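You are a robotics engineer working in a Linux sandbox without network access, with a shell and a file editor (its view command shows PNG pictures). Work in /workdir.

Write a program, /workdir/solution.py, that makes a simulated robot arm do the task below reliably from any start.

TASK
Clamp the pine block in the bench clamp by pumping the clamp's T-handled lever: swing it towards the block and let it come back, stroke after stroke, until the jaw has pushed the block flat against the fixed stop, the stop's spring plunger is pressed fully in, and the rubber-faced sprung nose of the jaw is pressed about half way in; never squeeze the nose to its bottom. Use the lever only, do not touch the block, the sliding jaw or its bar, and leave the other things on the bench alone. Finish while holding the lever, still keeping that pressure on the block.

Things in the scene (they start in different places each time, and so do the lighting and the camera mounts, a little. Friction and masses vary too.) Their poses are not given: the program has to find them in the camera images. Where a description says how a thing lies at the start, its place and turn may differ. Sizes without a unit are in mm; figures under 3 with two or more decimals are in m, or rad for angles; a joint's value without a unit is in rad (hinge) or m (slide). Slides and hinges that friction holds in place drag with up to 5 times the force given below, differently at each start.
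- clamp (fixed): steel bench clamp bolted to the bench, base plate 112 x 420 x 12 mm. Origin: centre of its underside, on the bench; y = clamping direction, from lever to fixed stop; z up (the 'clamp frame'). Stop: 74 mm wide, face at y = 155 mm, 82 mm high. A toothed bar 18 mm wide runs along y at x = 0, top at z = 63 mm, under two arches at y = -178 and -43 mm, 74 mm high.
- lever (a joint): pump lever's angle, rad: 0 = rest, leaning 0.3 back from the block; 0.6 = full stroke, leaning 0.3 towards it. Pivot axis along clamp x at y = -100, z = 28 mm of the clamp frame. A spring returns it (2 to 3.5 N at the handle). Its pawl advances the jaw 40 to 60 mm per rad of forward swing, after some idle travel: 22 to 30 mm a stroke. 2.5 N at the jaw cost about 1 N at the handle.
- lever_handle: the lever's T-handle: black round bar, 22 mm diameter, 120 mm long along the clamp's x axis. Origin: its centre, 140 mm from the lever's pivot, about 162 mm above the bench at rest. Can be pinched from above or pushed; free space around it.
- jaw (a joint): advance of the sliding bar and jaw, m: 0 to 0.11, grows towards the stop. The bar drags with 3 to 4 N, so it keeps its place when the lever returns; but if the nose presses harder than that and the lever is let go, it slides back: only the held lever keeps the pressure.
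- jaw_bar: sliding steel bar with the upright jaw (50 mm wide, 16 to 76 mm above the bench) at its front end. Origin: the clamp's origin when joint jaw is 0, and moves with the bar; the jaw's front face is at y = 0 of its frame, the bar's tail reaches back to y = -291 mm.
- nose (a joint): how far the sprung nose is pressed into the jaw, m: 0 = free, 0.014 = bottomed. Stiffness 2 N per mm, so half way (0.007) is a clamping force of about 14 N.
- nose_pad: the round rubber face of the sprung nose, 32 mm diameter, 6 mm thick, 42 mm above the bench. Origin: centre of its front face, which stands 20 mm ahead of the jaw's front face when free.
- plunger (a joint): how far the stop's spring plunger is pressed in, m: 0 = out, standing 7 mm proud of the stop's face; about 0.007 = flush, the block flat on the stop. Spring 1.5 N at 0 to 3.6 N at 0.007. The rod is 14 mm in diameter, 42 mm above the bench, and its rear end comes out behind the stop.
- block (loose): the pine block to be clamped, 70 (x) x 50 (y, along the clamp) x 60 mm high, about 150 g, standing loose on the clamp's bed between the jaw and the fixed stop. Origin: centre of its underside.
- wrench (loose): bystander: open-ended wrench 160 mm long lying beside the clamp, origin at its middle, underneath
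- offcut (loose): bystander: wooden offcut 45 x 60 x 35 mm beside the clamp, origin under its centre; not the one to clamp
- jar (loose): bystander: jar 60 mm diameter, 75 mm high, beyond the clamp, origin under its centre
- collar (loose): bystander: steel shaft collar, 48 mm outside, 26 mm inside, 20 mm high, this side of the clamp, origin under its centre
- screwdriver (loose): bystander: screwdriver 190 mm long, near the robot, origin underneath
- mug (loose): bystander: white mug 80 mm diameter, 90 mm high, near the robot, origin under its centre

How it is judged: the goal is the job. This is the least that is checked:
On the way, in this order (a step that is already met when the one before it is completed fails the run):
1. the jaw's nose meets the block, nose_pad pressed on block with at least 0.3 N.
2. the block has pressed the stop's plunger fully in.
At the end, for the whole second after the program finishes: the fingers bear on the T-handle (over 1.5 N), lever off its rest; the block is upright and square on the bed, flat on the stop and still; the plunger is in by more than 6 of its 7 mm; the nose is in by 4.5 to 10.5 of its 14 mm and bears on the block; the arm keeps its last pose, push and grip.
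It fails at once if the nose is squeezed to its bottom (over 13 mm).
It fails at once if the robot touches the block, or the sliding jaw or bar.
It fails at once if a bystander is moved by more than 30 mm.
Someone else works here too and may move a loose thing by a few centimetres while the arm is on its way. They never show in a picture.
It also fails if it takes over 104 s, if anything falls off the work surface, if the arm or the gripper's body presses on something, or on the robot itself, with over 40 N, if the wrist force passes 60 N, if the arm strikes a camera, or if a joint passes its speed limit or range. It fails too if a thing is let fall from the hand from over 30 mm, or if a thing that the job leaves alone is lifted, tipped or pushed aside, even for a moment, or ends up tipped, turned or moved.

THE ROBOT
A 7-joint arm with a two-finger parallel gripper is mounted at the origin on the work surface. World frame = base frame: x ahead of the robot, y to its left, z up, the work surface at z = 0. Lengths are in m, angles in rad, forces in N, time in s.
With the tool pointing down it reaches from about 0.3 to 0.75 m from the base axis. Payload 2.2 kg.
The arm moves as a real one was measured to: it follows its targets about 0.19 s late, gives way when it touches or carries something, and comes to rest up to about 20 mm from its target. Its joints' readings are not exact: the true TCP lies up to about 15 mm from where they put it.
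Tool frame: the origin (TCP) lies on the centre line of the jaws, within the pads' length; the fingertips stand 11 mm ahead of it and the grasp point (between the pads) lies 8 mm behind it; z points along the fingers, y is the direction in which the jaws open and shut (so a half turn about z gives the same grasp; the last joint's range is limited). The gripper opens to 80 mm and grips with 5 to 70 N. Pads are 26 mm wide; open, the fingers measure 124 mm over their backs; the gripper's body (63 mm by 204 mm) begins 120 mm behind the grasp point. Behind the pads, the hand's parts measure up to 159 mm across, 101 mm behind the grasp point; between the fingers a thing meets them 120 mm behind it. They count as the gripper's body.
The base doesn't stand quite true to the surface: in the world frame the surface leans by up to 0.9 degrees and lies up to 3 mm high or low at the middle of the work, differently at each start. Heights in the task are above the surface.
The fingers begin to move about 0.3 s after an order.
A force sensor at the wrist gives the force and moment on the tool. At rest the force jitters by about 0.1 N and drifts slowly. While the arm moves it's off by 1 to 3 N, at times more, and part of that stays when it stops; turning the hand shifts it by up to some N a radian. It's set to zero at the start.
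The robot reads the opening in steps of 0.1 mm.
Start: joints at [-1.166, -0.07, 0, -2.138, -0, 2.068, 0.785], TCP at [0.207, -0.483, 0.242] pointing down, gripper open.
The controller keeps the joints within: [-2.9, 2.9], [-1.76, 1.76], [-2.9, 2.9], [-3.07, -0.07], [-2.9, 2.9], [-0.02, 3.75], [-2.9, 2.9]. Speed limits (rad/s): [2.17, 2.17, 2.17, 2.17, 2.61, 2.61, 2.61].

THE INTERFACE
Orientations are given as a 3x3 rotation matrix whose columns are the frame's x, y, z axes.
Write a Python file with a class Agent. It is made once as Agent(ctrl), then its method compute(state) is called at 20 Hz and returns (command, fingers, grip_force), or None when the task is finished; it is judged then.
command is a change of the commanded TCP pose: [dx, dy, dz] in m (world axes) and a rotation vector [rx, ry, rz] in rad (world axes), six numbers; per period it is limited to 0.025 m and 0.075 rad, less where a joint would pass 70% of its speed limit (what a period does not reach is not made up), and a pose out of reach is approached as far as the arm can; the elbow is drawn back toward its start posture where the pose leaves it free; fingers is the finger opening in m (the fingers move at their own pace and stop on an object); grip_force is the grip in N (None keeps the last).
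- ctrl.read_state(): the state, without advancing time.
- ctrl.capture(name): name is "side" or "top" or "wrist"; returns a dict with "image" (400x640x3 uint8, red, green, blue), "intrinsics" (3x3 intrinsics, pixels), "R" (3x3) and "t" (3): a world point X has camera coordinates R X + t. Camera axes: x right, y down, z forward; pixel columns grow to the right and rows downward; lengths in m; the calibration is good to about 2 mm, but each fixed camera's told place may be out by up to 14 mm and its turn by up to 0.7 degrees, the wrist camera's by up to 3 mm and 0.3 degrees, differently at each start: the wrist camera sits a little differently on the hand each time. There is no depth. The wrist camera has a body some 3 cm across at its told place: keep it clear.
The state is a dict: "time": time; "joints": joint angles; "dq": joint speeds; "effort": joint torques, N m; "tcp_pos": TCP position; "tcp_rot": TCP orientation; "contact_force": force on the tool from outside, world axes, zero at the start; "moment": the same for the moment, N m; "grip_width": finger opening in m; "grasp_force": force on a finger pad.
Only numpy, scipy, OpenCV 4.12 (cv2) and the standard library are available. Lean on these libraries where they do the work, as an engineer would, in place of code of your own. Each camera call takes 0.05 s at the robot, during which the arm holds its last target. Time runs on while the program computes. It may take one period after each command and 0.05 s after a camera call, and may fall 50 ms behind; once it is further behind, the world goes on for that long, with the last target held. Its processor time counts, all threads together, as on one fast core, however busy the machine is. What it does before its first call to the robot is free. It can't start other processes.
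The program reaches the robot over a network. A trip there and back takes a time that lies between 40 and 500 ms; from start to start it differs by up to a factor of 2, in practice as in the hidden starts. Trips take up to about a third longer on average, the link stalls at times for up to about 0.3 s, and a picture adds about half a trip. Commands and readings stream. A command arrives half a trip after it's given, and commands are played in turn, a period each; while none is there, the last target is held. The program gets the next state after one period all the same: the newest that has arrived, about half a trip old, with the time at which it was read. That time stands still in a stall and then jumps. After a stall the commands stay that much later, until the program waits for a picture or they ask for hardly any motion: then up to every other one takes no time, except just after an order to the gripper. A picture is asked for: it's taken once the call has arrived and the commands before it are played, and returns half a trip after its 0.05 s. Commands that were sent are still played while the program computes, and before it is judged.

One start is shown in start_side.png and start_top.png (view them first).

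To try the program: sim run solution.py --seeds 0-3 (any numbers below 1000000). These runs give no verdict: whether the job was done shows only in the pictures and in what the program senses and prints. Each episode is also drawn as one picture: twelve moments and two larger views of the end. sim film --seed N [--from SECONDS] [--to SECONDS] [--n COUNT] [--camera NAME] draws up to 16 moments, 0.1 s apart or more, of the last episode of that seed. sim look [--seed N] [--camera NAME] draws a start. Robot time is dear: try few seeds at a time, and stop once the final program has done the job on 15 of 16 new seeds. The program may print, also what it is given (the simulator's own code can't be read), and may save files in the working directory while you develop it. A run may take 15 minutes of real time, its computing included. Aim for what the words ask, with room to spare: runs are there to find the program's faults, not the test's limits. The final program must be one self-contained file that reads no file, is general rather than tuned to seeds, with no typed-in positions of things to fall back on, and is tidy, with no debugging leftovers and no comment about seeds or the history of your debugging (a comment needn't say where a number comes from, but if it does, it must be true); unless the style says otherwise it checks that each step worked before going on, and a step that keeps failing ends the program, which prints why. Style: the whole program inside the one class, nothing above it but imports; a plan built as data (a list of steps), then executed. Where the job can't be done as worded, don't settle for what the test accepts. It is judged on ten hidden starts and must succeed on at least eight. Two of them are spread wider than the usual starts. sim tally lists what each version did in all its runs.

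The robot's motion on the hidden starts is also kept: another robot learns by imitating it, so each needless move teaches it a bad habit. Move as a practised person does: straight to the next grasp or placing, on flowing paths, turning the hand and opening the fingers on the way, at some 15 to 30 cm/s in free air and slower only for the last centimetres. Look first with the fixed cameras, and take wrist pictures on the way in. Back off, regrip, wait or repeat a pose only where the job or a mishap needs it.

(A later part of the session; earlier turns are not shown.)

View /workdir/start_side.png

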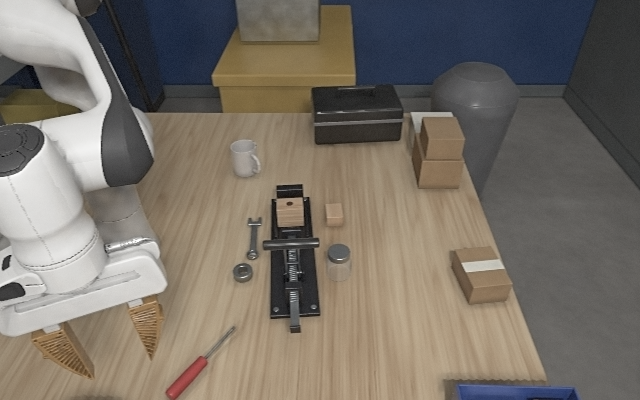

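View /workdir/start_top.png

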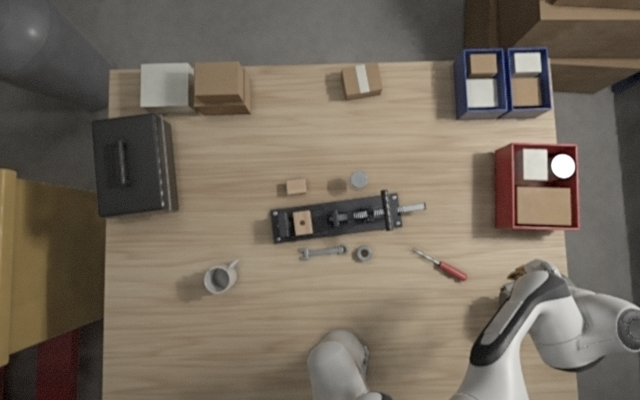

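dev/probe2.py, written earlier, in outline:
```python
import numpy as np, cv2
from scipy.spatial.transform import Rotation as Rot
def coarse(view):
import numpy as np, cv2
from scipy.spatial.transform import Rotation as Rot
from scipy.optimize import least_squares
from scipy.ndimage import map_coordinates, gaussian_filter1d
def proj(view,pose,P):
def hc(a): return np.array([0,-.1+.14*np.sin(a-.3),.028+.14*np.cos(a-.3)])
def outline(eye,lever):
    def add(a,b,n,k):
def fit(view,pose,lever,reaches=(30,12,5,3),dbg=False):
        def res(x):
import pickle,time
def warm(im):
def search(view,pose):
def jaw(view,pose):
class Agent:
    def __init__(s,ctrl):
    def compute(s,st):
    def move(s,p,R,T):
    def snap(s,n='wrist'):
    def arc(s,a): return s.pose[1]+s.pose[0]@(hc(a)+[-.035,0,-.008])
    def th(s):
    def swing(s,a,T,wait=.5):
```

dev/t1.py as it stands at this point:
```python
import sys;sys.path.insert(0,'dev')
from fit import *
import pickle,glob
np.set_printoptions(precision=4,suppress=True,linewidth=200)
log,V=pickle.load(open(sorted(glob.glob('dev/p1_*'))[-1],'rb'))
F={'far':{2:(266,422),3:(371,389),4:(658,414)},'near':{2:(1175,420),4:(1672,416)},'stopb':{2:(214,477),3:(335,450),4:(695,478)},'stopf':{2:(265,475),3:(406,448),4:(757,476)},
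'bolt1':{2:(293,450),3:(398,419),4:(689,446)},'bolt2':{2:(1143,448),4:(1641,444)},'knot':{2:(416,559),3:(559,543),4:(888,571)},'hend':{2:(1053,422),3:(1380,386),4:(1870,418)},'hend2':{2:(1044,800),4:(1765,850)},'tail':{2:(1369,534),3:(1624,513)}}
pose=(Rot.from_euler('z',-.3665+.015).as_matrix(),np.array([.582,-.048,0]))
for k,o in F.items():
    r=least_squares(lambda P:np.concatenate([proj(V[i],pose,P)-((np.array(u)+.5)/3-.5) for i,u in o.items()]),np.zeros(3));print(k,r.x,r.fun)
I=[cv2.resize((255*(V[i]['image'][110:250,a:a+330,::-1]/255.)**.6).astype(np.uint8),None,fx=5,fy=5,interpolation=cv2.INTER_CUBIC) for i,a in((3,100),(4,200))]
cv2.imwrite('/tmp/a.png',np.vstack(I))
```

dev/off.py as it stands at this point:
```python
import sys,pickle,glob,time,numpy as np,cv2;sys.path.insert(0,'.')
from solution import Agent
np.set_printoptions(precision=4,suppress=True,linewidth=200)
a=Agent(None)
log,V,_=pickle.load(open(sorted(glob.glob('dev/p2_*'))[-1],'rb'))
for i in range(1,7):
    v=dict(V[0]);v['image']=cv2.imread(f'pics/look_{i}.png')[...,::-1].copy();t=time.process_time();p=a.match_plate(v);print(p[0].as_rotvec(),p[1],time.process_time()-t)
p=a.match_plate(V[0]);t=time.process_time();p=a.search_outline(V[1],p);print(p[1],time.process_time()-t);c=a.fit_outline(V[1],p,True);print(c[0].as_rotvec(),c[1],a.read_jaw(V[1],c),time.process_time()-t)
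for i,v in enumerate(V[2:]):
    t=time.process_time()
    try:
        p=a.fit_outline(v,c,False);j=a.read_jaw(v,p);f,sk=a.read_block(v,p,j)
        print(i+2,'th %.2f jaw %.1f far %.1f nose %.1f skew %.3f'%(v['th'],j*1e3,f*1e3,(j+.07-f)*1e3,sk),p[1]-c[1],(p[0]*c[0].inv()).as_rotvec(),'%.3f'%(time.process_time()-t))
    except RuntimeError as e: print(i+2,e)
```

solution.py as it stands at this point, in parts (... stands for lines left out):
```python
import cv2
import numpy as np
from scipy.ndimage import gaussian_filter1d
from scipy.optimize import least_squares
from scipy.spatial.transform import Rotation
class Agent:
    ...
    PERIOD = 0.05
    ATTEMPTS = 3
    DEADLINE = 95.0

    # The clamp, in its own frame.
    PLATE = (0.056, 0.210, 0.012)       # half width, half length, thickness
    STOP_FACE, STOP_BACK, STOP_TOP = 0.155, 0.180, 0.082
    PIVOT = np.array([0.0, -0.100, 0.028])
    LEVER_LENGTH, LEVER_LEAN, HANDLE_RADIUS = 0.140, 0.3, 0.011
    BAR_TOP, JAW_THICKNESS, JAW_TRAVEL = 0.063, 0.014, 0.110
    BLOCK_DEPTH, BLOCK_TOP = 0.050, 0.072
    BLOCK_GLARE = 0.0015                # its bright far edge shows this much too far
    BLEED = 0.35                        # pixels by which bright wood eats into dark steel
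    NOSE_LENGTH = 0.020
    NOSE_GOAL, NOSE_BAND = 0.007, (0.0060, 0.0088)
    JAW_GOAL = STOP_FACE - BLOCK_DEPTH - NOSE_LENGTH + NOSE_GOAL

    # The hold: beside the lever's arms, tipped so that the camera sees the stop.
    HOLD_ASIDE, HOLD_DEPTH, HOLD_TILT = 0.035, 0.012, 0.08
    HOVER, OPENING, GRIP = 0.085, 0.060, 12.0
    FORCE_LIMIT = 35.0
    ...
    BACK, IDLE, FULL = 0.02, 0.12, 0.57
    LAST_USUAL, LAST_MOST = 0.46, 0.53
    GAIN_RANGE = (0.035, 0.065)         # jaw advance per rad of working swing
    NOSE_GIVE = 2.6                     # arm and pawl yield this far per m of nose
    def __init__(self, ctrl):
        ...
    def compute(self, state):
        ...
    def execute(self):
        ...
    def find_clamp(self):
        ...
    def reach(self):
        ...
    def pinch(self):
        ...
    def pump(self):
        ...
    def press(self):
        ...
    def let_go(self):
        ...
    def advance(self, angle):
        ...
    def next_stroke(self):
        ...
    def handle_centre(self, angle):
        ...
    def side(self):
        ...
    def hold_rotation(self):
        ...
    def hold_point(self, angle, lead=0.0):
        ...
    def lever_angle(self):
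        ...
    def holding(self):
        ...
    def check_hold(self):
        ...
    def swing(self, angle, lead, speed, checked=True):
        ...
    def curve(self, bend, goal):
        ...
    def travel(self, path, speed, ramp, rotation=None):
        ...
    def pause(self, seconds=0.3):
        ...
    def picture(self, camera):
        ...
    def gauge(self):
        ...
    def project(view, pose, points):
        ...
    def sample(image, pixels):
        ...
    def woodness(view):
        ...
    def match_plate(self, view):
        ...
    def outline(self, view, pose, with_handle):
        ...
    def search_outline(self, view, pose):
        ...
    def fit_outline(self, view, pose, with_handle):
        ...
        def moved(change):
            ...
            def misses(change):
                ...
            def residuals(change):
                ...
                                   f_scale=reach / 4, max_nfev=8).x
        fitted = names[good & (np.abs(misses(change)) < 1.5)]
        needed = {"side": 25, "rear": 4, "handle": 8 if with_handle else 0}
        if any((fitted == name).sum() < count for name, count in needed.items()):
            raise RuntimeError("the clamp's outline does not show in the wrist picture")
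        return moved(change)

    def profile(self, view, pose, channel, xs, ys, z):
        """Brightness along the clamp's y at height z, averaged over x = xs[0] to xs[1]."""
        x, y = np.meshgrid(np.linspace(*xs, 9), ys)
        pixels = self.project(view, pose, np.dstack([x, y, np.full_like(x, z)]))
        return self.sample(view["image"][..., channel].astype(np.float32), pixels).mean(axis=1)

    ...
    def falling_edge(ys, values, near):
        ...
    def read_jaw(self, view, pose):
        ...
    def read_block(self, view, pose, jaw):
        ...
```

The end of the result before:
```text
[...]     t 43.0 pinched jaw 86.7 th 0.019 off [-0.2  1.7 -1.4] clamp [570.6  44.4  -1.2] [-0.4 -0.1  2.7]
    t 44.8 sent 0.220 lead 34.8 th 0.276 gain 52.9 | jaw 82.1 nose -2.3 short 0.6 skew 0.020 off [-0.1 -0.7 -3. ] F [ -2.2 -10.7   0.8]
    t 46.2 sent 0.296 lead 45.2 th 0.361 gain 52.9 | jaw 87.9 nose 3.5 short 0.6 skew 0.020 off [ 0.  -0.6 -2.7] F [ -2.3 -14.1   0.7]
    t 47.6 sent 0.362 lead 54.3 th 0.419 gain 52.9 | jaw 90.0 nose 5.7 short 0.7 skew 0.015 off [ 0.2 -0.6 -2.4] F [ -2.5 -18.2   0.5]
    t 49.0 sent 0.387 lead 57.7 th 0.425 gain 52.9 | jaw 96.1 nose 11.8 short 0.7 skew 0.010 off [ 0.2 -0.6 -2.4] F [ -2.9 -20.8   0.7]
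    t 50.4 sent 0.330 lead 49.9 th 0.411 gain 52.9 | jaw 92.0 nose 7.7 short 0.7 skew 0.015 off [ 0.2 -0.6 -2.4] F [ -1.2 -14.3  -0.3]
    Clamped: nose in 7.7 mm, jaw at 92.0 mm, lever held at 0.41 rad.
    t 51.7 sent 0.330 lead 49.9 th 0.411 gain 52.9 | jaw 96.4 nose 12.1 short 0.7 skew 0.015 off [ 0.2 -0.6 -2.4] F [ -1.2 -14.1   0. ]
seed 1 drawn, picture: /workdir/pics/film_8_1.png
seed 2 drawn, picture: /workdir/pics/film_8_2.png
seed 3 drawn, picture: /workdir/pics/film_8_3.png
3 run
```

```bash
cd /workdir; cat > dev/strips.py <<'E'
import sys,pickle,glob,time,numpy as np,cv2;sys.path.insert(0,'.')
from solution import *
np.set_printoptions(precision=2,suppress=True,linewidth=200)
a=Agent(None);S=[]
F=sorted(glob.glob('dev/r_*'))
for arg in sys.argv[1:]:
    k,ii=arg.split(':');log,V,c=pickle.load(open(F[int(k)],'rb'))
    for i in map(int,ii.split(',')):
        v=V[i];p=a.fit_outline(v,v['clamp'] if v['sent'][0]>.1 else c,False)
        try:j=a.read_jaw(v,p)
        except RuntimeError:j=0
        Y,X=np.meshgrid(np.arange(.2,-.03,-.00025),np.arange(.045,-.045,-.00033));u=a.project(v,p,np.stack([X,Y,0*X+.063],-1)).astype(np.float32)
        im=cv2.remap((255*(v['image'][...,::-1]/255.)**.8).astype(np.uint8),u,None,cv2.INTER_CUBIC)
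        for yy in range(-30,200,10): q=(200-yy)*4;cv2.line(im,(q,0),(q,10),(0,255,0));yy%20 or cv2.putText(im,str(yy),(q-10,25),0,.4,(0,255,0))
        q=int((.2-j+.014)*4000);cv2.line(im,(q,60),(q,105),(0,0,255));cv2.putText(im,'%s:%d %.1f'%(k,i,j*1e3),(5,260),0,.6,(0,0,255),2)
        S.append(im)
if len(S)%2:S.append(0*im)
cv2.imwrite('/tmp/a.png',np.vstack([np.hstack(S[i:i+2]) for i in range(0,len(S),2)]))
E
ls dev/r_*; python dev/strips.py 0:2,4,5,6 1:3,6 2:2,4,7,8,-1,-2
```

View /tmp/a.png

```text
dev/r_1799222082965168.pkl
dev/r_1799222100308955.pkl
dev/r_1799222114146468.pkl
```

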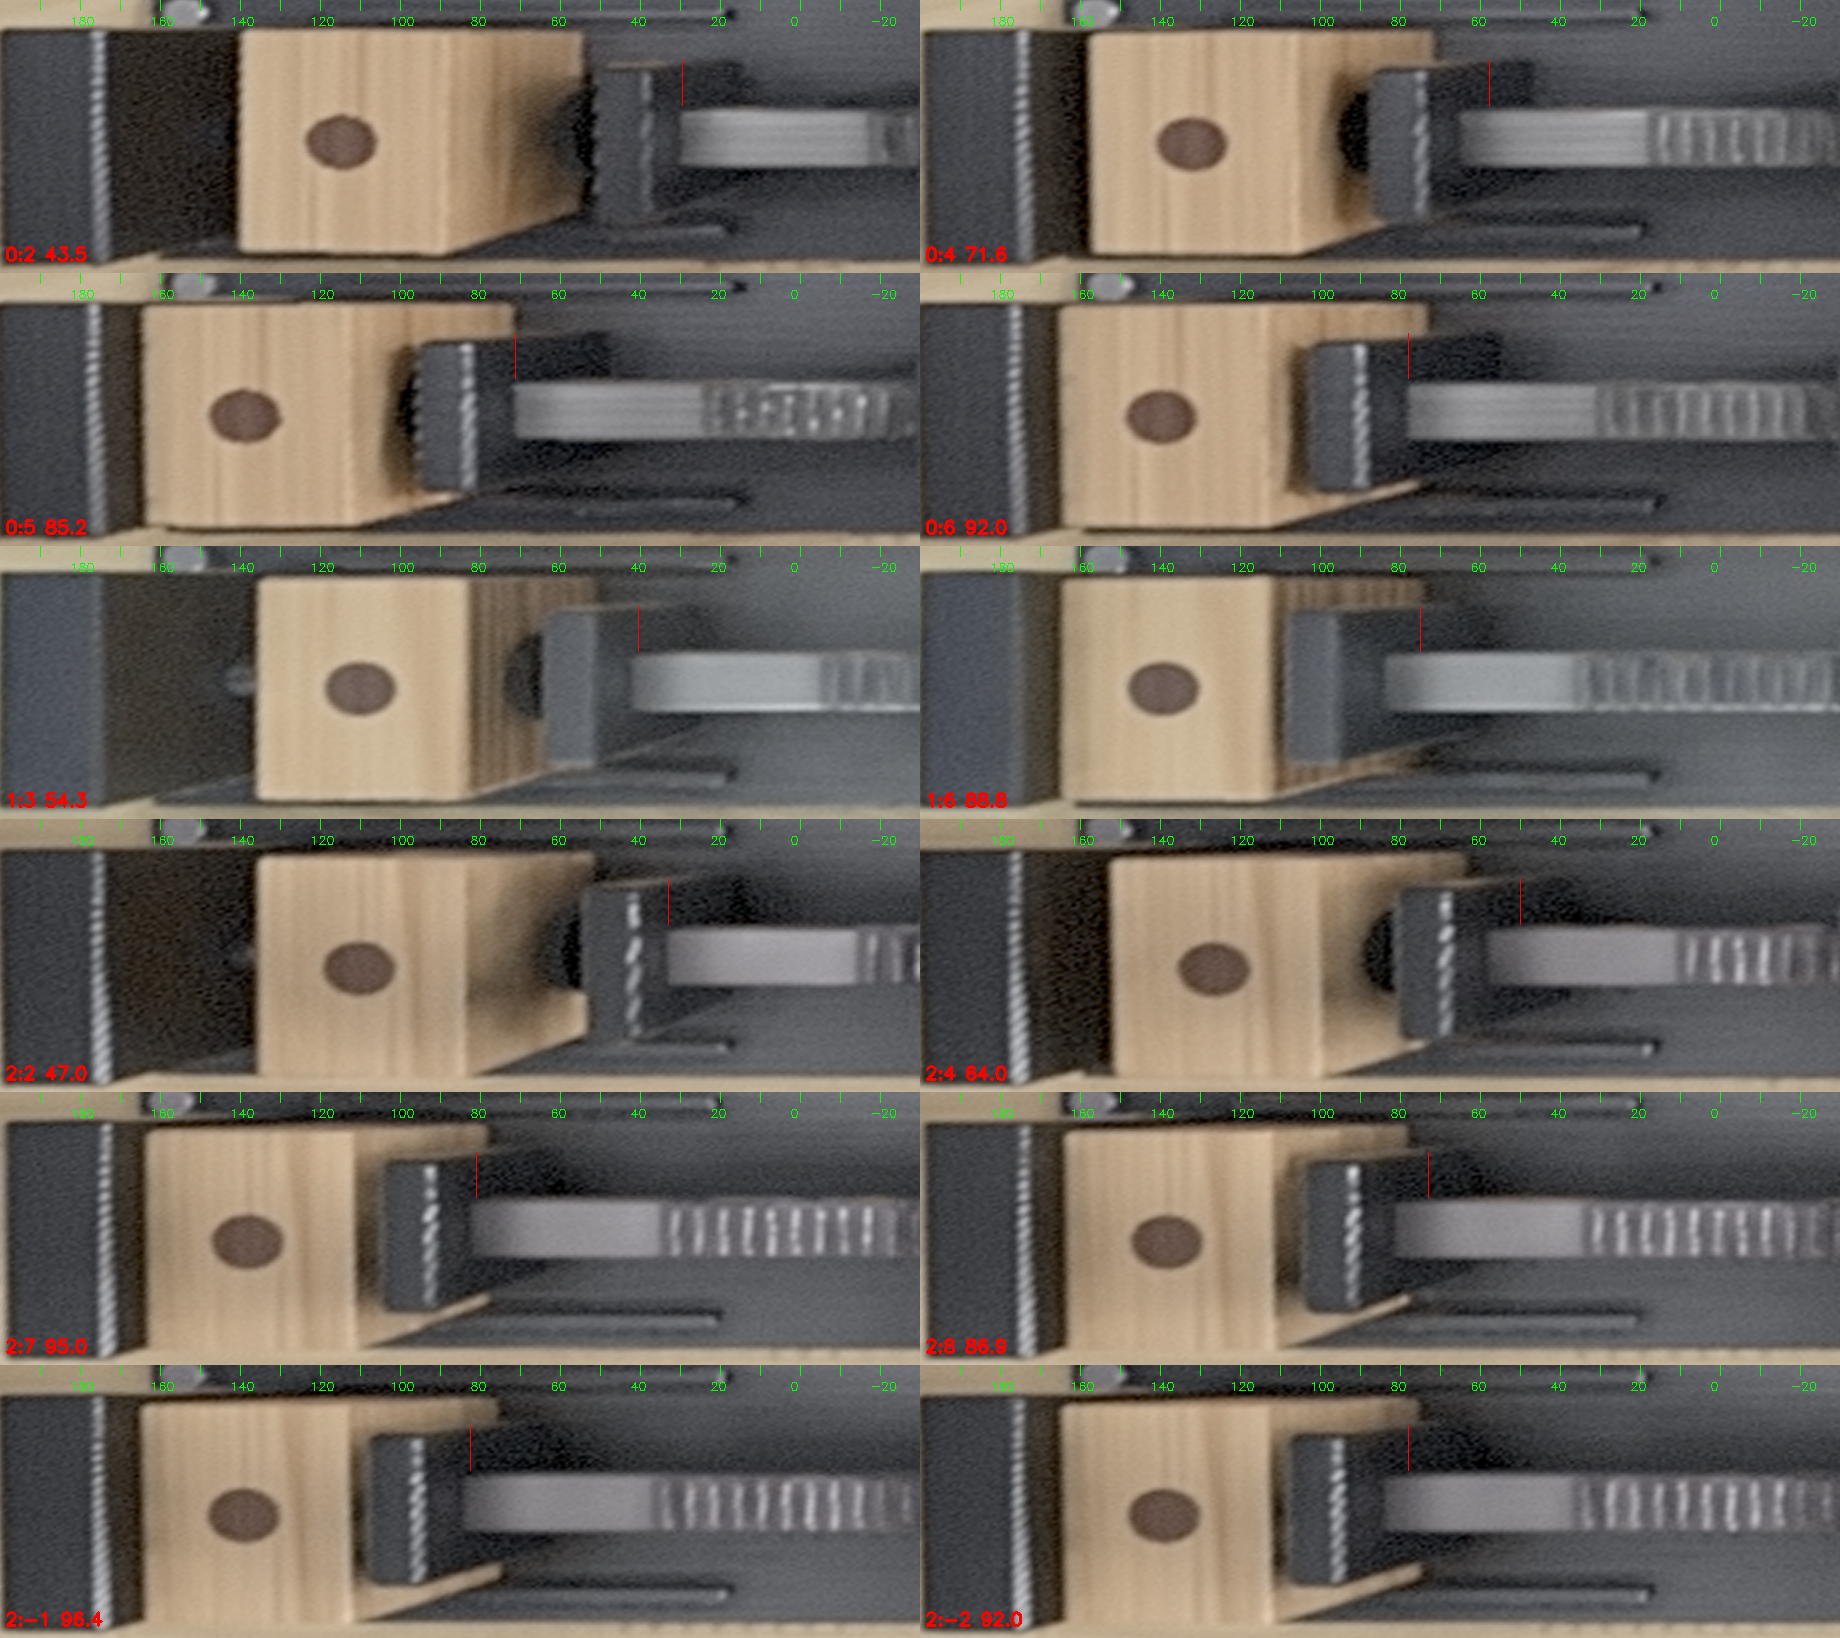

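```bash
cd /workdir; cat > dev/t7.py <<'E'
import sys,pickle,glob,time,numpy as np,cv2;sys.path.insert(0,'.')
from solution import *
a=Agent(None);S=[]
F=sorted(glob.glob('dev/r_*'))
def pf(v,p,im,xs,ys,z):
    x,y=np.meshgrid(np.linspace(*xs,9),ys);return a.sample(im,a.project(v,p,np.dstack([x,y,0*x+z]))).mean(1)
for arg in sys.argv[1:]:
    k,ii=arg.split(':');log,V,c=pickle.load(open(F[int(k)],'rb'))
    for i in map(int,ii.split(',')):
        v=V[i];p=a.fit_outline(v,c,False);ys=np.arange(-.03,.12,.0001)
        B=v['image'][...,2].astype(np.float32);R=v['image'][...,0].astype(np.float32)
        bar,l,r=[pf(v,p,B,xs,ys,.063) for xs in((-.005,.005),(-.018,-.013),(.013,.018))]
        w=[pf(v,p,R-B,xs,ys+.014,.076) for xs in((-.021,-.016),(.016,.021))]
        im=np.full((220,900,3),255,np.uint8)
        for q,col in((bar,(0,0,0)),(l,(255,0,0)),(r,(0,160,0)),(w[0]+10,(0,0,255)),(w[1]+10,(0,160,255))):
            cv2.polylines(im,[np.c_[np.arange(len(q))*.6,215-q*1.2].astype(np.int32)],False,col)
        for yy in range(-30,120,10):cv2.putText(im,str(yy+14),((yy+30)*6,12),0,.35,(0,0,0));cv2.line(im,((yy+30)*6,0),((yy+30)*6,20),(0,0,0))
        S.append(im)
cv2.imwrite('/tmp/a.png',np.vstack([np.hstack(S[i:i+2]) for i in range(0,len(S),2)]))
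E
python dev/t7.py 0:1,2,4,6 1:1,3,4,6 2:1,4,8,-1
```

View /tmp/a.png

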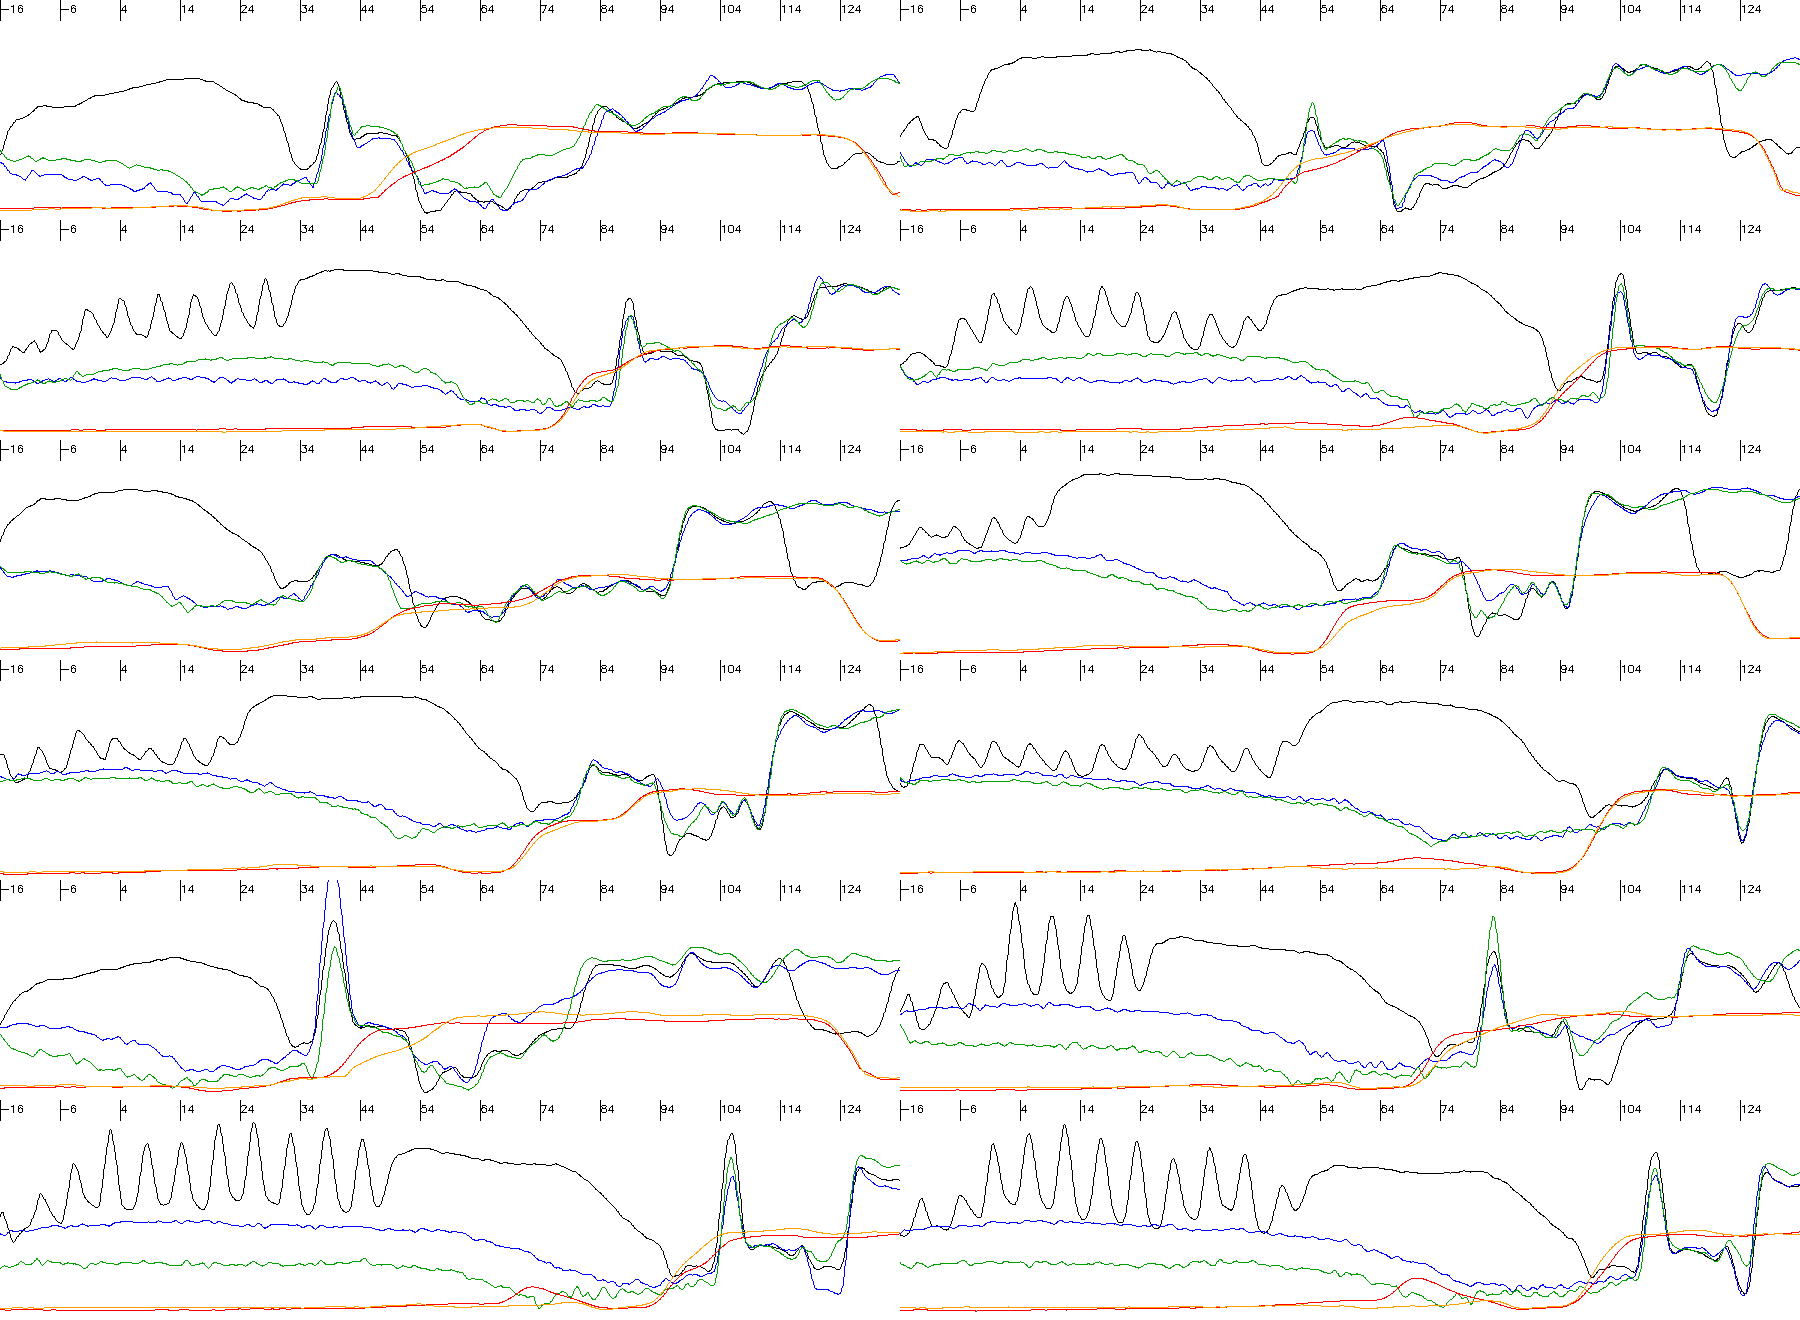

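```bash
cd /workdir; cat > dev/t8.py <<'E'
import sys,pickle,glob,time,numpy as np,cv2;sys.path.insert(0,'.')
from solution import *
from scipy.signal import find_peaks
np.set_printoptions(precision=2,suppress=True,linewidth=200)
a=Agent(None)
F=sorted(glob.glob('dev/p2_*'))[-1:]+sorted(glob.glob('dev/r_*'))
def pf(v,p,im,xs,ys,z):
    x,y=np.meshgrid(np.linspace(*xs,11),ys);return a.sample(im,a.project(v,p,np.dstack([x,y,0*x+z]))).mean(1)
G=lambda q,mm:gaussian_filter1d(q,mm*10,order=1)*10
for f in F[int(sys.argv[1]):]:
    log,V,c=pickle.load(open(f,'rb'));c=a.fit_outline(V[1],a.search_outline(V[1],a.match_plate(V[0])),True);print(f)
    for i,v in enumerate(V):
        if i==0 or v.get('th',1)<.1:continue
        p=a.fit_outline(v,c,False);js=np.arange(-.016,.12,.0001);ys=js-.014
        R,_,B=cv2.split(v['image'].astype(np.float32))
        bar,l,r=[pf(v,p,B,xs,ys,.063) for xs in((-.006,.006),(-.018,-.013),(.013,.018))]
        st=np.maximum(bar-np.maximum(l,r),0);co=np.convolve(st,np.repeat([-1,1],120)/120,'same');k=co.argmax()
        win=(js>js[k]-.003)&(js<js[k]+.013)
        A=np.minimum(-G(np.log(bar+10),.7),-G(np.log(bar+10)-np.log((l+r)/2+10),.7))*win
        pk,_=find_peaks(A);pk=pk[np.argsort(-A[pk])];j=js[pk[0]]
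        W=(R-B)/(R+B+20);C=[G(pf(v,p,W,xs,js,.076),1.2)*(abs(js-j)<.008) for xs in((-.021,-.015),(.015,.021))]
        D=G(np.log(pf(v,p,B,(-.02,.02),js-.014,.076)+10),.7)*(abs(js-j)<.008)
        try:far=a.read_block(v,p,j)[0]
        except RuntimeError:far=0
        print(i,'j %.1f coarse %+.1f A %.2f second %.2f |'%(j*1e3,(js[k]-j)*1e3,A[pk[0]],A[pk[1]] if len(pk)>1 else 0),'C',[('%+.1f %.3f'%((js[q.argmax()]-j)*1e3,q.max())) for q in C],'D %+.1f %.2f'%((js[D.argmax()]-j)*1e3,D.max()),'far %.1f nose %.1f'%(far*1e3,(j+.07-far)*1e3))
E
python dev/t8.py 0
```

```text
dev/p2_1799221764910.pkl
3 j 22.3 coarse -0.1 A 0.23 second 0.07 | C ['-1.1 0.003', '+3.3 0.002'] D +1.4 0.10 far 133.4 nose -41.1
5 j 34.1 coarse -0.5 A 0.25 second 0.01 | C ['-0.1 0.006', '-1.4 0.006'] D +1.1 0.14 far 133.4 nose -29.3
7 j 46.1 coarse -0.5 A 0.29 second 0.00 | C ['+7.1 0.051', '+5.8 0.042'] D +1.0 0.22 far 133.3 nose -17.2
9 j 58.0 coarse -0.5 A 0.30 second 0.02 | C ['+0.5 0.070', '+0.3 0.037'] D +0.9 0.21 far 133.3 nose -5.3
11 j 69.9 coarse -0.6 A 0.33 second 0.02 | C ['+0.0 0.055', '+0.6 0.043'] D +0.6 0.24 far 139.5 nose 0.4
14 j 70.0 coarse -0.6 A 0.33 second 0.04 | C ['+0.6 0.053', '-1.4 0.039'] D +0.8 0.27 far 140.1 nose -0.1
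15 j 71.1 coarse -0.5 A 0.34 second 0.04 | C ['+0.3 0.054', '-1.3 0.039'] D +0.8 0.24 far 141.1 nose -0.0
16 j 76.5 coarse -0.5 A 0.35 second 0.02 | C ['+0.1 0.057', '-1.0 0.040'] D +0.6 0.25 far 146.3 nose 0.2
17 j 81.2 coarse -0.4 A 0.35 second 0.03 | C ['+0.1 0.056', '-1.2 0.041'] D +0.7 0.25 far 149.6 nose 1.6
18 j 87.1 coarse -0.5 A 0.34 second 0.01 | C ['-0.1 0.059', '-1.3 0.043'] D +0.6 0.24 far 154.1 nose 3.0
22 j 87.4 coarse -0.7 A 0.33 second 0.03 | C ['+1.0 0.056', '-1.4 0.039'] D +0.9 0.27 far 155.0 nose 2.4
23 j 87.2 coarse -0.6 A 0.33 second 0.03 | C ['+1.1 0.055', '-1.5 0.040'] D +1.0 0.26 far 154.8 nose 2.4
24 j 87.2 coarse -0.5 A 0.33 second 0.04 | C ['+0.6 0.054', '-1.5 0.040'] D +0.8 0.27 far 154.7 nose 2.5
25 j 88.5 coarse -0.5 A 0.34 second 0.03 | C ['+1.2 0.056', '-1.4 0.039'] D +0.8 0.25 far 155.2 nose 3.3
26 j 89.1 coarse -0.6 A 0.35 second 0.04 | C ['+0.5 0.050', '-1.6 0.039'] D +0.9 0.26 far 154.6 nose 4.5
27 j 90.3 coarse -0.6 A 0.32 second 0.04 | C ['+0.8 0.059', '-1.2 0.039'] D +0.8 0.27 far 154.6 nose 5.7
28 j 92.1 coarse -0.5 A 0.34 second 0.04 | C ['+0.6 0.055', '-1.0 0.041'] D +0.7 0.26 far 155.0 nose 7.1
29 j 93.2 coarse -0.5 A 0.35 second 0.04 | C ['+0.5 0.055', '-0.8 0.042'] D +0.8 0.27 far 154.8 nose 8.4
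30 j 93.5 coarse -0.5 A 0.35 second 0.04 | C ['+0.6 0.058', '-0.2 0.046'] D +0.7 0.27 far 154.9 nose 8.6
dev/r_1799222082965168.pkl
1 j 32.1 coarse -0.9 A 0.23 second 0.08 | C ['+1.0 0.014', '+0.5 0.015'] D +0.1 0.35 far 131.3 nose -29.2
2 j 43.9 coarse -3.3 A 0.19 second 0.06 | C ['+2.0 0.051', '+1.4 0.056'] D +1.0 0.24 far 131.0 nose -17.1
3 j 62.4 coarse -3.0 A 0.22 second 0.05 | C ['-0.3 0.053', '+0.4 0.045'] D +0.9 0.22 far 132.2 nose 0.2
4 j 78.9 coarse -5.7 A 0.19 second 0.06 | C ['+0.6 0.060', '+1.1 0.059'] D +1.0 0.39 far 148.2 nose 0.7
5 j 85.4 coarse -1.3 A 0.28 second 0.02 | C ['+0.8 0.067', '+1.4 0.079'] D +0.8 0.41 far 153.5 nose 1.9
6 j 92.2 coarse -1.1 A 0.27 second 0.03 | C ['+1.0 0.064', '+1.2 0.062'] D +0.7 0.43 far 154.5 nose 7.7
7 j 92.2 coarse -1.4 A 0.27 second 0.03 | C ['+1.2 0.066', '+1.2 0.061'] D +0.7 0.43 far 154.5 nose 7.7
dev/r_1799222100308955.pkl
1 j 29.5 coarse -2.2 A 0.13 second 0.00 | C ['+2.2 0.007', '+0.9 0.008'] D +2.1 0.13 far 126.9 nose -27.4
2 j 44.6 coarse -2.7 A 0.14 second 0.04 | C ['+0.9 0.041', '+1.0 0.034'] D +2.3 0.13 far 126.6 nose -12.0
3 j 55.9 coarse -4.6 A 0.15 second 0.05 | C ['+0.5 0.041', '+1.5 0.037'] D +2.4 0.15 far 126.7 nose -0.8
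4 j 71.0 coarse -5.5 A 0.15 second 0.04 | C ['+1.3 0.044', '+1.9 0.042'] D +2.4 0.14 far 141.9 nose -0.9
5 j 90.8 coarse -7.0 A 0.14 second 0.06 | C ['+0.9 0.046', '+1.0 0.048'] D +2.3 0.14 far 154.3 nose 6.5
6 j 97.9 coarse -7.8 A 0.16 second 0.06 | C ['+1.2 0.064', '+1.1 0.065'] D +1.9 0.15 far 154.5 nose 13.4
7 j 97.8 coarse -7.4 A 0.15 second 0.06 | C ['+1.2 0.067', '+1.3 0.067'] D +1.8 0.14 far 154.2 nose 13.6
8 j 87.7 coarse -6.7 A 0.15 second 0.05 | C ['+1.2 0.037', '+0.7 0.036'] D +1.5 0.12 far 154.7 nose 3.0
9 j 97.9 coarse -7.9 A 0.16 second 0.06 | C ['+1.2 0.068', '+1.1 0.064'] D +2.0 0.15 far 154.4 nose 13.5
10 j 97.7 coarse -7.2 A 0.15 second 0.06 | C ['+1.4 0.070', '+1.4 0.066'] D +2.4 0.15 far 154.3 nose 13.4
11 j 87.7 coarse -7.3 A 0.14 second 0.05 | C ['+1.0 0.037', '+0.7 0.040'] D +1.7 0.14 far 154.7 nose 3.0
12 j 97.6 coarse -7.2 A 0.14 second 0.07 | C ['+1.5 0.064', '+1.5 0.063'] D +2.3 0.14 far 154.4 nose 13.2
13 j 97.7 coarse -7.7 A 0.15 second 0.06 | C ['+1.3 0.065', '+1.4 0.069'] D +2.4 0.14 far 154.3 nose 13.4
14 j 97.5 coarse -6.7 A 0.13 second 0.06 | C ['+1.5 0.064', '+1.6 0.067'] D +2.7 0.15 far 154.2 nose 13.3
dev/r_1799222114146468.pkl
1 j 31.4 coarse -0.9 A 0.20 second 0.02 | C ['+8.0 0.043', '+8.0 0.019'] D -0.3 0.47 far 127.1 nose -25.7
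2 j 47.1 coarse -0.7 A 0.23 second 0.03 | C ['-2.5 0.043', '+1.0 0.020'] D +0.8 0.37 far 126.8 nose -9.7
3 j 61.8 coarse -3.3 A 0.21 second 0.05 | C ['-1.4 0.039', '+1.4 0.049'] D +1.2 0.44 far 132.2 nose -0.4
4 j 72.0 coarse -4.9 A 0.21 second 0.04 | C ['-1.5 0.036', '+1.2 0.046'] D +0.9 0.43 far 142.3 nose -0.3
5 j 72.5 coarse -1.0 A 0.21 second 0.05 | C ['-2.9 0.032', '+1.4 0.040'] D +0.0 0.42 far 142.8 nose -0.3
6 j 91.7 coarse -5.3 A 0.20 second 0.06 | C ['+0.8 0.039', '+1.4 0.041'] D +1.2 0.48 far 154.2 nose 7.5
7 j 96.3 coarse -4.3 A 0.21 second 0.06 | C ['+0.7 0.041', '+1.0 0.044'] D +0.9 0.41 far 154.2 nose 12.1
8 j 95.1 coarse -5.3 A 0.21 second 0.06 | C ['+1.1 0.039', '+1.3 0.044'] D +1.1 0.48 far 154.1 nose 11.0
9 j 96.5 coarse -4.8 A 0.16 second 0.06 | C ['+1.5 0.049', '+2.1 0.053'] D +1.4 0.44 far 154.1 nose 12.4
10 j 86.5 coarse -1.4 A 0.20 second 0.19 | C ['-2.1 0.030', '+1.5 0.039'] D +0.4 0.46 far 154.6 nose 1.9
11 j 90.9 coarse -6.0 A 0.19 second 0.05 | C ['+0.5 0.037', '+1.9 0.042'] D +1.4 0.46 far 154.4 nose 6.5
12 j 95.0 coarse -6.1 A 0.17 second 0.07 | C ['+0.6 0.037', '+1.5 0.043'] D +1.0 0.46 far 154.4 nose 10.6
13 j 97.9 coarse -3.0 A 0.22 second 0.04 | C ['+1.0 0.047', '+1.8 0.054'] D +1.1 0.44 far 154.3 nose 13.6
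14 j 97.7 coarse -4.4 A 0.22 second 0.05 | C ['+1.4 0.043', '+1.7 0.049'] D +1.0 0.46 far 154.2 nose 13.5
15 j 95.2 coarse -6.7 A 0.22 second 0.06 | C ['-0.6 0.036', '+1.5 0.043'] D +1.0 0.48 far 154.4 nose 10.8
16 j 95.9 coarse -6.8 A 0.17 second 0.07 | C ['+1.1 0.037', '+1.7 0.049'] D +1.1 0.43 far 154.3 nose 11.6
17 j 86.7 coarse -1.0 A 0.19 second 0.03 | C ['-2.6 0.030', '+1.4 0.035'] D +0.4 0.45 far 154.6 nose 2.1
18 j 91.3 coarse -6.3 A 0.20 second 0.06 | C ['+0.0 0.038', '+1.8 0.044'] D +1.1 0.45 far 154.4 nose 6.9
19 j 95.1 coarse -4.6 A 0.19 second 0.06 | C ['+1.3 0.036', '+1.7 0.043'] D +1.3 0.43 far 154.3 nose 10.8
20 j 97.8 coarse -3.5 A 0.24 second 0.06 | C ['+1.1 0.046', '+1.8 0.056'] D +1.1 0.46 far 154.2 nose 13.6
21 j 98.1 coarse -5.1 A 0.22 second 0.05 | C ['+0.9 0.045', '+1.5 0.052'] D +0.9 0.45 far 154.3 nose 13.8
22 j 97.8 coarse -5.6 A 0.21 second 0.06 | C ['+1.6 0.062', '+1.5 0.047'] D +1.1 0.47 far 154.3 nose 13.5
23 j 97.5 coarse -4.1 A 0.18 second 0.05 | C ['+1.8 0.062', '+1.9 0.046'] D +1.5 0.44 far 154.3 nose 13.2
```

```bash
cd /workdir; python - <<'E'
s=open('solution.py').read()
a=s.index("    def profile(self");
s=s[:a]+'''    def profile(self, view, pose, image, xs, ys, z):
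        """An image's values along the clamp's y at height z, averaged over x = xs[0] to xs[1]."""
        x, y = np.meshgrid(np.linspace(*xs, 11), ys)
        pixels = self.project(view, pose, np.dstack([x, y, np.full_like(x, z)]))
        return self.sample(image, pixels).mean(axis=1)

    def rise(self, values, blur=0.0007):
        """A profile's slope per mm."""
        return gaussian_filter1d(values, blur / self.STEP, order=1) * 0.001 / self.STEP

    def read_jaw(self, view, pose):
        """Jaw advance. The bright bar fades out behind the dark jaw; three edges place it."""
        red, _, blue = cv2.split(view["image"].astype(np.float32) + 10)
        fronts = np.arange(-0.016, self.JAW_TRAVEL + 0.010, self.STEP)
        backs = fronts - self.JAW_THICKNESS
        bar, left, right = (self.profile(view, pose, blue, xs, backs, self.BAR_TOP)
                            for xs in ((-0.006, 0.006), (-0.018, -0.013), (0.013, 0.018)))
        stripe = np.maximum(bar - np.maximum(left, right), 0)
        fade = np.convolve(stripe, np.repeat([-1, 1], 120) / 120, "same")
        if fade.max() < 12:
            raise RuntimeError("the bar does not show in the wrist picture")
        bar_end = -np.maximum(self.rise(np.log(bar)), self.rise(np.log(bar / (left + right))))
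        top = self.profile(view, pose, blue, (-0.020, 0.020), backs, self.JAW_TOP)
        top_edge = np.minimum(self.rise(np.log(top)), 0.3)
        warmth = (red - blue) / (red + blue)
        front_edge = sum(
            self.rise(self.profile(view, pose, warmth, xs, fronts, self.JAW_TOP), 0.0012)
            for xs in ((-0.021, -0.015), (0.015, 0.021)))
        ahead = fronts - fronts[fade.argmax()]
        scores = (bar_end + 0.4 * top_edge + 1.5 * front_edge) * (ahead > -0.003) * (ahead < 0.013)
        if scores.max() < 0.08:
            raise RuntimeError("the jaw does not show in the wrist picture")
        return fronts[scores.argmax()]

    def read_block(self, view, pose, jaw):
        """Place and skew of the block's far face, from its top edge either side of the middle."""
        red = view["image"][..., 0].astype(np.float32) + 20
        ys = np.arange(jaw + self.BLOCK_DEPTH, self.STOP_FACE + 0.010, self.STEP)
        faces = []
        for xs in ((-0.026, -0.014), (0.014, 0.026)):
            top = self.profile(view, pose, red, xs, ys, self.BLOCK_TOP)
            darkening = -self.rise(np.log(top), 0.0015)
            if darkening.max() < 0.08:
                raise RuntimeError("the block does not show in the wrist picture")
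            near = np.abs(ys - ys[darkening.argmax()]) < 0.003
            faces.append(ys[(near * self.rise(top)).argmin()] - self.BLOCK_GLARE)
        return np.mean(faces), (faces[1] - faces[0]) / 0.040
'''
s=s.replace("    BAR_TOP, JAW_THICKNESS, JAW_TRAVEL = 0.063, 0.014, 0.110\n","    BAR_TOP, JAW_TOP, JAW_THICKNESS, JAW_TRAVEL = 0.063, 0.076, 0.014, 0.110\n")
s=s.replace("    NOSE_LENGTH = 0.020\n","    STEP = 0.0001                       # spacing of brightness profiles along the clamp\n    NOSE_LENGTH = 0.020\n")
open('solution.py','w').write(s)
E
cat > dev/t9.py <<'E'
import sys,pickle,glob,time,numpy as np,cv2;sys.path.insert(0,'.');sys.path.insert(0,'dev')
from solution import *
import probe2
np.set_printoptions(precision=3,suppress=True,linewidth=200)
a=Agent(None);D=[]
F=sorted(glob.glob('dev/p2_*'))[-1:]+sorted(glob.glob('dev/r_*'))
for n,f in enumerate(F):
    log,V,c=pickle.load(open(f,'rb'));c=a.clamp=a.fit_outline(V[1],a.search_outline(V[1],a.match_plate(V[0])),True);print(f)
    th=[]
    for l in log: a.state=l[0];th.append(a.lever_angle() if a.holding() else np.nan)
    th=np.array(th);from scipy.signal import find_peaks
    print('returns',th[find_peaks(-np.nan_to_num(th,nan=1),prominence=.1)[0]])
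    j0=0
    for i,v in enumerate(V):
        if i==0:continue
        a.state=v['st'];t=a.lever_angle()
        if not a.holding(): j0=a.read_jaw(v,a.fit_outline(v,c,True));print(i,'hover %.1f'%(j0*1e3));continue
        if t<.1:continue
        p=a.fit_outline(v,c,False);j=a.read_jaw(v,p);far=a.read_block(v,p,j)[0]
        tv=t+probe2.fit(v,(p[0].as_matrix(),p[1]),t,(8,4),True)[1][6]
        print(i,'th %.3f vis %.3f j %.1f adv %.1f far %.1f nose %.1f'%(t,tv,j*1e3,(j-j0)*1e3,far*1e3,(j+.07-far)*1e3));D.append((n,tv,j*1e3,(j-j0)*1e3,(j+.07-far)*1e3));j0=j
D=np.array(D);np.save('dev/D.npy',D)
E
python dev/t9.py; cat > dev/t10.py <<'E'
import numpy as np
from scipy.optimize import least_squares
np.set_printoptions(precision=2,suppress=True,linewidth=200)
D=np.load('dev/D.npy');D=D[(D[:,4]<12.8)&(D[:,1]>.19)];n,t,j,adv,no=D.T
def res(x): 
    return (j+x[4]*np.maximum(no,0)-x[0]*(t-.4)-x[1]*(t-.4)**2-x[2]+x[3]/2)%x[3]-x[3]/2
B=sorted([least_squares(res,[g,b,c,6,.1]) for g in(45,50,55) for b in(0,25) for c in range(6)],key=lambda r:r.cost)[0]
print(B.x,B.fun.std());print(np.c_[D,B.fun,B.x[0]*(t-.4)+B.x[1]*(t-.4)**2-adv])
E
python dev/t10.py
```

```text
dev/p2_1799221764910.pkl
returns [0.014 0.011 0.008 0.009 0.008 0.012 0.01 ]
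1 hover 10.7
3 th 0.421 vis 0.413 j 22.4 adv 11.7 far 133.4 nose -41.0
5 th 0.418 vis 0.411 j 34.3 adv 11.9 far 133.4 nose -29.1
7 th 0.420 vis 0.412 j 46.3 adv 12.0 far 133.3 nose -17.0
9 th 0.419 vis 0.412 j 58.2 adv 11.9 far 133.3 nose -5.1
11 th 0.417 vis 0.411 j 70.0 adv 11.8 far 139.6 nose 0.4
14 th 0.152 vis 0.152 j 70.2 adv 0.2 far 140.1 nose 0.1
15 th 0.193 vis 0.187 j 71.3 adv 1.1 far 141.1 nose 0.2
16 th 0.315 vis 0.310 j 76.6 adv 5.3 far 146.3 nose 0.3
17 th 0.408 vis 0.399 j 81.3 adv 4.7 far 149.7 nose 1.6
18 th 0.514 vis 0.501 j 87.2 adv 5.9 far 154.1 nose 3.1
22 th 0.140 vis 0.142 j 87.6 adv 0.4 far 155.0 nose 2.6
23 th 0.146 vis 0.144 j 87.3 adv -0.3 far 154.8 nose 2.5
24 th 0.151 vis 0.146 j 87.3 adv 0.0 far 154.7 nose 2.6
25 th 0.175 vis 0.158 j 88.6 adv 1.3 far 155.2 nose 3.4
26 th 0.204 vis 0.200 j 89.3 adv 0.7 far 154.6 nose 4.7
27 th 0.235 vis 0.230 j 90.6 adv 1.3 far 154.6 nose 6.0
28 th 0.266 vis 0.257 j 92.3 adv 1.7 far 155.0 nose 7.3
29 th 0.295 vis 0.289 j 93.4 adv 1.1 far 154.8 nose 8.6
30 th 0.298 vis 0.290 j 93.7 adv 0.3 far 154.9 nose 8.8
dev/r_1799222082965168.pkl
returns [0.019 0.019 0.015 0.016 0.018]
1 hover 32.2
2 th 0.396 vis 0.379 j 44.2 adv 12.0 far 131.0 nose -16.8
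3 th 0.505 vis 0.494 j 62.5 adv 18.3 far 132.2 nose 0.3
4 th 0.482 vis 0.482 j 79.1 adv 16.6 far 148.2 nose 0.9
5 th 0.267 vis 0.255 j 85.6 adv 6.5 far 153.5 nose 2.1
6 th 0.291 vis 0.277 j 92.3 adv 6.7 far 154.5 nose 7.8
7 th 0.291 vis 0.278 j 92.3 adv 0.0 far 154.5 nose 7.8
dev/r_1799222100308955.pkl
returns [ 0.003  0.008  0.011  0.008 -0.002 -0.005 -0.004]
1 hover 29.9
2 th 0.400 vis 0.402 j 44.9 adv 15.0 far 126.6 nose -11.7
3 th 0.381 vis 0.390 j 56.1 adv 11.2 far 126.8 nose -0.7
4 th 0.439 vis 0.452 j 71.5 adv 15.4 far 141.9 nose -0.4
5 th 0.481 vis 0.484 j 91.1 adv 19.6 far 154.4 nose 6.7
6 th 0.307 vis 0.278 j 98.3 adv 7.2 far 154.5 nose 13.8
Traceback (most recent call last):
  File "/workdir/dev/t9.py", line 17, in <module>
    if not a.holding(): j0=a.read_jaw(v,a.fit_outline(v,c,True));print(i,'hover %.1f'%(j0*1e3));continue
                                        ~~~~~~~~~~~~~^^^^^^^^^^
  File "/workdir/solution.py", line 420, in fit_outline
    raise RuntimeError("the clamp's outline does not show in the wrist picture")
RuntimeError: the clamp's outline does not show in the wrist picture
Traceback (most recent call last):
  File "/workdir/dev/t10.py", line 4, in <module>
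    D=np.load('dev/D.npy');D=D[(D[:,4]<12.8)&(D[:,1]>.19)];n,t,j,adv,no=D.T
FileNotFoundError: [Errno 2] No such file or directory: 'dev/D.npy'
```

```bash
cd /workdir; sed -i 's/if not a.holding(): j0/if .028<a.state["grip_width"]<.055: continue\n        if not a.holding(): j0/' dev/t9.py; python dev/t9.py | tail -n +38; python dev/t10.py
```

```text
5 th 0.481 vis 0.484 j 91.1 adv 19.6 far 154.4 nose 6.7
6 th 0.307 vis 0.278 j 98.3 adv 7.2 far 154.5 nose 13.8
8 hover 88.1
9 th 0.327 vis 0.286 j 98.3 adv 10.2 far 154.5 nose 13.8
Traceback (most recent call last):
  File "/workdir/dev/t9.py", line 18, in <module>
    if not a.holding(): j0=a.read_jaw(v,a.fit_outline(v,c,True));print(i,'hover %.1f'%(j0*1e3));continue
                                        ~~~~~~~~~~~~~^^^^^^^^^^
  File "/workdir/solution.py", line 420, in fit_outline
    raise RuntimeError("the clamp's outline does not show in the wrist picture")
RuntimeError: the clamp's outline does not show in the wrist picture
Traceback (most recent call last):
  File "/workdir/dev/t10.py", line 4, in <module>
    D=np.load('dev/D.npy');D=D[(D[:,4]<12.8)&(D[:,1]>.19)];n,t,j,adv,no=D.T
FileNotFoundError: [Errno 2] No such file or directory: 'dev/D.npy'
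```

```bash
cd /workdir; sed -i 's/if .028<a.state\["grip_width"\]<.055: continue/if not a.holding() and t>.1: continue/' dev/t9.py; python dev/t9.py | tail -n +38; python dev/t10.py
```

```text
9 th 0.327 vis 0.286 j 98.3 adv 10.2 far 154.5 nose 13.8
11 hover 88.2
12 th 0.333 vis 0.316 j 98.1 adv 9.9 far 154.4 nose 13.7
dev/r_1799222114146468.pkl
returns [0.022 0.018 0.017 0.018 0.003 0.018 0.007 0.021 0.011]
1 hover 31.5
2 th 0.447 vis 0.419 j 47.2 adv 15.7 far 126.8 nose -9.6
3 th 0.394 vis 0.374 j 62.1 adv 14.9 far 132.2 nose -0.1
4 th 0.355 vis 0.338 j 72.1 adv 10.0 far 142.3 nose -0.2
5 hover 72.7
6 th 0.512 vis 0.479 j 92.0 adv 19.3 far 154.3 nose 7.7
7 th 0.590 vis 0.551 j 96.4 adv 4.4 far 154.2 nose 12.2
8 th 0.567 vis 0.529 j 95.3 adv -1.1 far 154.2 nose 11.1
9 th 0.606 vis 0.615 j 97.1 adv 1.8 far 154.1 nose 13.0
10 hover 87.6
11 th 0.278 vis 0.253 j 91.4 adv 3.8 far 154.5 nose 6.9
12 th 0.359 vis 0.324 j 95.1 adv 3.7 far 154.4 nose 10.7
13 th 0.421 vis 0.388 j 98.0 adv 2.9 far 154.3 nose 13.7
14 th 0.408 vis 0.381 j 97.8 adv -0.2 far 154.3 nose 13.5
15 th 0.351 vis 0.328 j 95.3 adv -2.5 far 154.4 nose 10.9
16 th 0.379 vis 0.348 j 96.2 adv 0.9 far 154.3 nose 11.9
17 hover 86.9
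18 th 0.279 vis 0.252 j 91.5 adv 4.6 far 154.4 nose 7.1
19 th 0.364 vis 0.330 j 95.6 adv 4.1 far 154.4 nose 11.2
20 th 0.422 vis 0.389 j 98.0 adv 2.4 far 154.2 nose 13.8
21 th 0.428 vis 0.392 j 98.3 adv 0.3 far 154.3 nose 14.0
22 th 0.415 vis 0.386 j 98.0 adv -0.3 far 154.3 nose 13.7
23 th 0.414 vis 0.387 j 98.2 adv 0.2 far 154.3 nose 13.9
[54.48 33.14  4.06  5.91 -0.04] 0.36344299240748457
[[  0.     0.41  22.4   22.4  -41.    -0.12 -21.67]
 [  0.     0.41  34.3   11.9  -29.1    0.06 -11.27]
 [  0.     0.41  46.3   12.   -17.     0.23 -11.36]
 [  0.     0.41  58.2   11.9   -5.1    0.28 -11.24]
 [  0.     0.41  70.    11.8    0.45   0.32 -11.22]
 [  0.     0.31  76.6    5.3    0.25   0.33  -9.95]
 [  0.     0.4   81.3    4.7    1.6    0.37  -4.74]
 [  0.     0.5   87.2    5.9    3.05   0.32  -0.05]
 [  0.     0.2   89.3    0.7    4.7    0.03 -10.26]
 [  0.     0.23  90.6    1.3    5.95   0.03  -9.6 ]
 [  0.     0.26  92.3    1.7    7.25   0.46  -8.8 ]
 [  0.     0.29  93.4    1.1    8.6    0.04  -6.73]
 [  0.     0.29  93.7    0.3    8.8    0.28  -5.88]
 [  1.     0.38  44.2   44.2  -16.8   -0.13 -45.31]
 [  1.     0.49  62.5   18.3    0.35  -0.19 -12.88]
 [  1.     0.48  79.1   16.6    0.85  -0.63 -11.9 ]
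 [  1.     0.26  85.6    6.5    2.05  -0.01 -13.7 ]
 [  1.     0.28  92.3    6.7    7.75  -0.46 -12.89]
 [  1.     0.28  92.3    0.     7.75  -0.49  -6.17]
 [  2.     0.4   44.9   44.9  -11.65  -0.65 -44.78]
 [  2.     0.39  56.1   11.2   -0.65  -0.61 -11.75]
 [  2.     0.45  71.5   15.4   -0.35  -0.49 -12.49]
 [  2.     0.48  91.1   19.6    6.7   -0.78 -14.81]
 [  3.     0.42  47.2   15.7   -9.55   0.7  -14.64]
 [  3.     0.37  62.1   14.9   -0.1    0.31 -16.28]
 [  3.     0.34  72.1   10.    -0.2    0.38 -13.27]
 [  3.     0.48  92.    19.3    7.7    0.35 -14.77]
 [  3.     0.55  96.4    4.4   12.2    0.08   4.61]
 [  3.     0.53  95.3   -1.1   11.1    0.46   8.68]
 [  3.     0.25  91.4    3.8    6.85  -0.24 -11.08]
 [  3.     0.32  95.1    3.7   10.7   -0.04  -7.64]
 [  3.     0.33  95.3   -2.5   10.85  -0.04  -1.24]
 [  3.     0.35  96.2    0.9   11.9   -0.18  -3.64]
 [  3.     0.25  91.5    4.6    7.05  -0.11 -11.92]
 [  3.     0.33  95.6    4.1   11.2    0.13  -7.73]]
```

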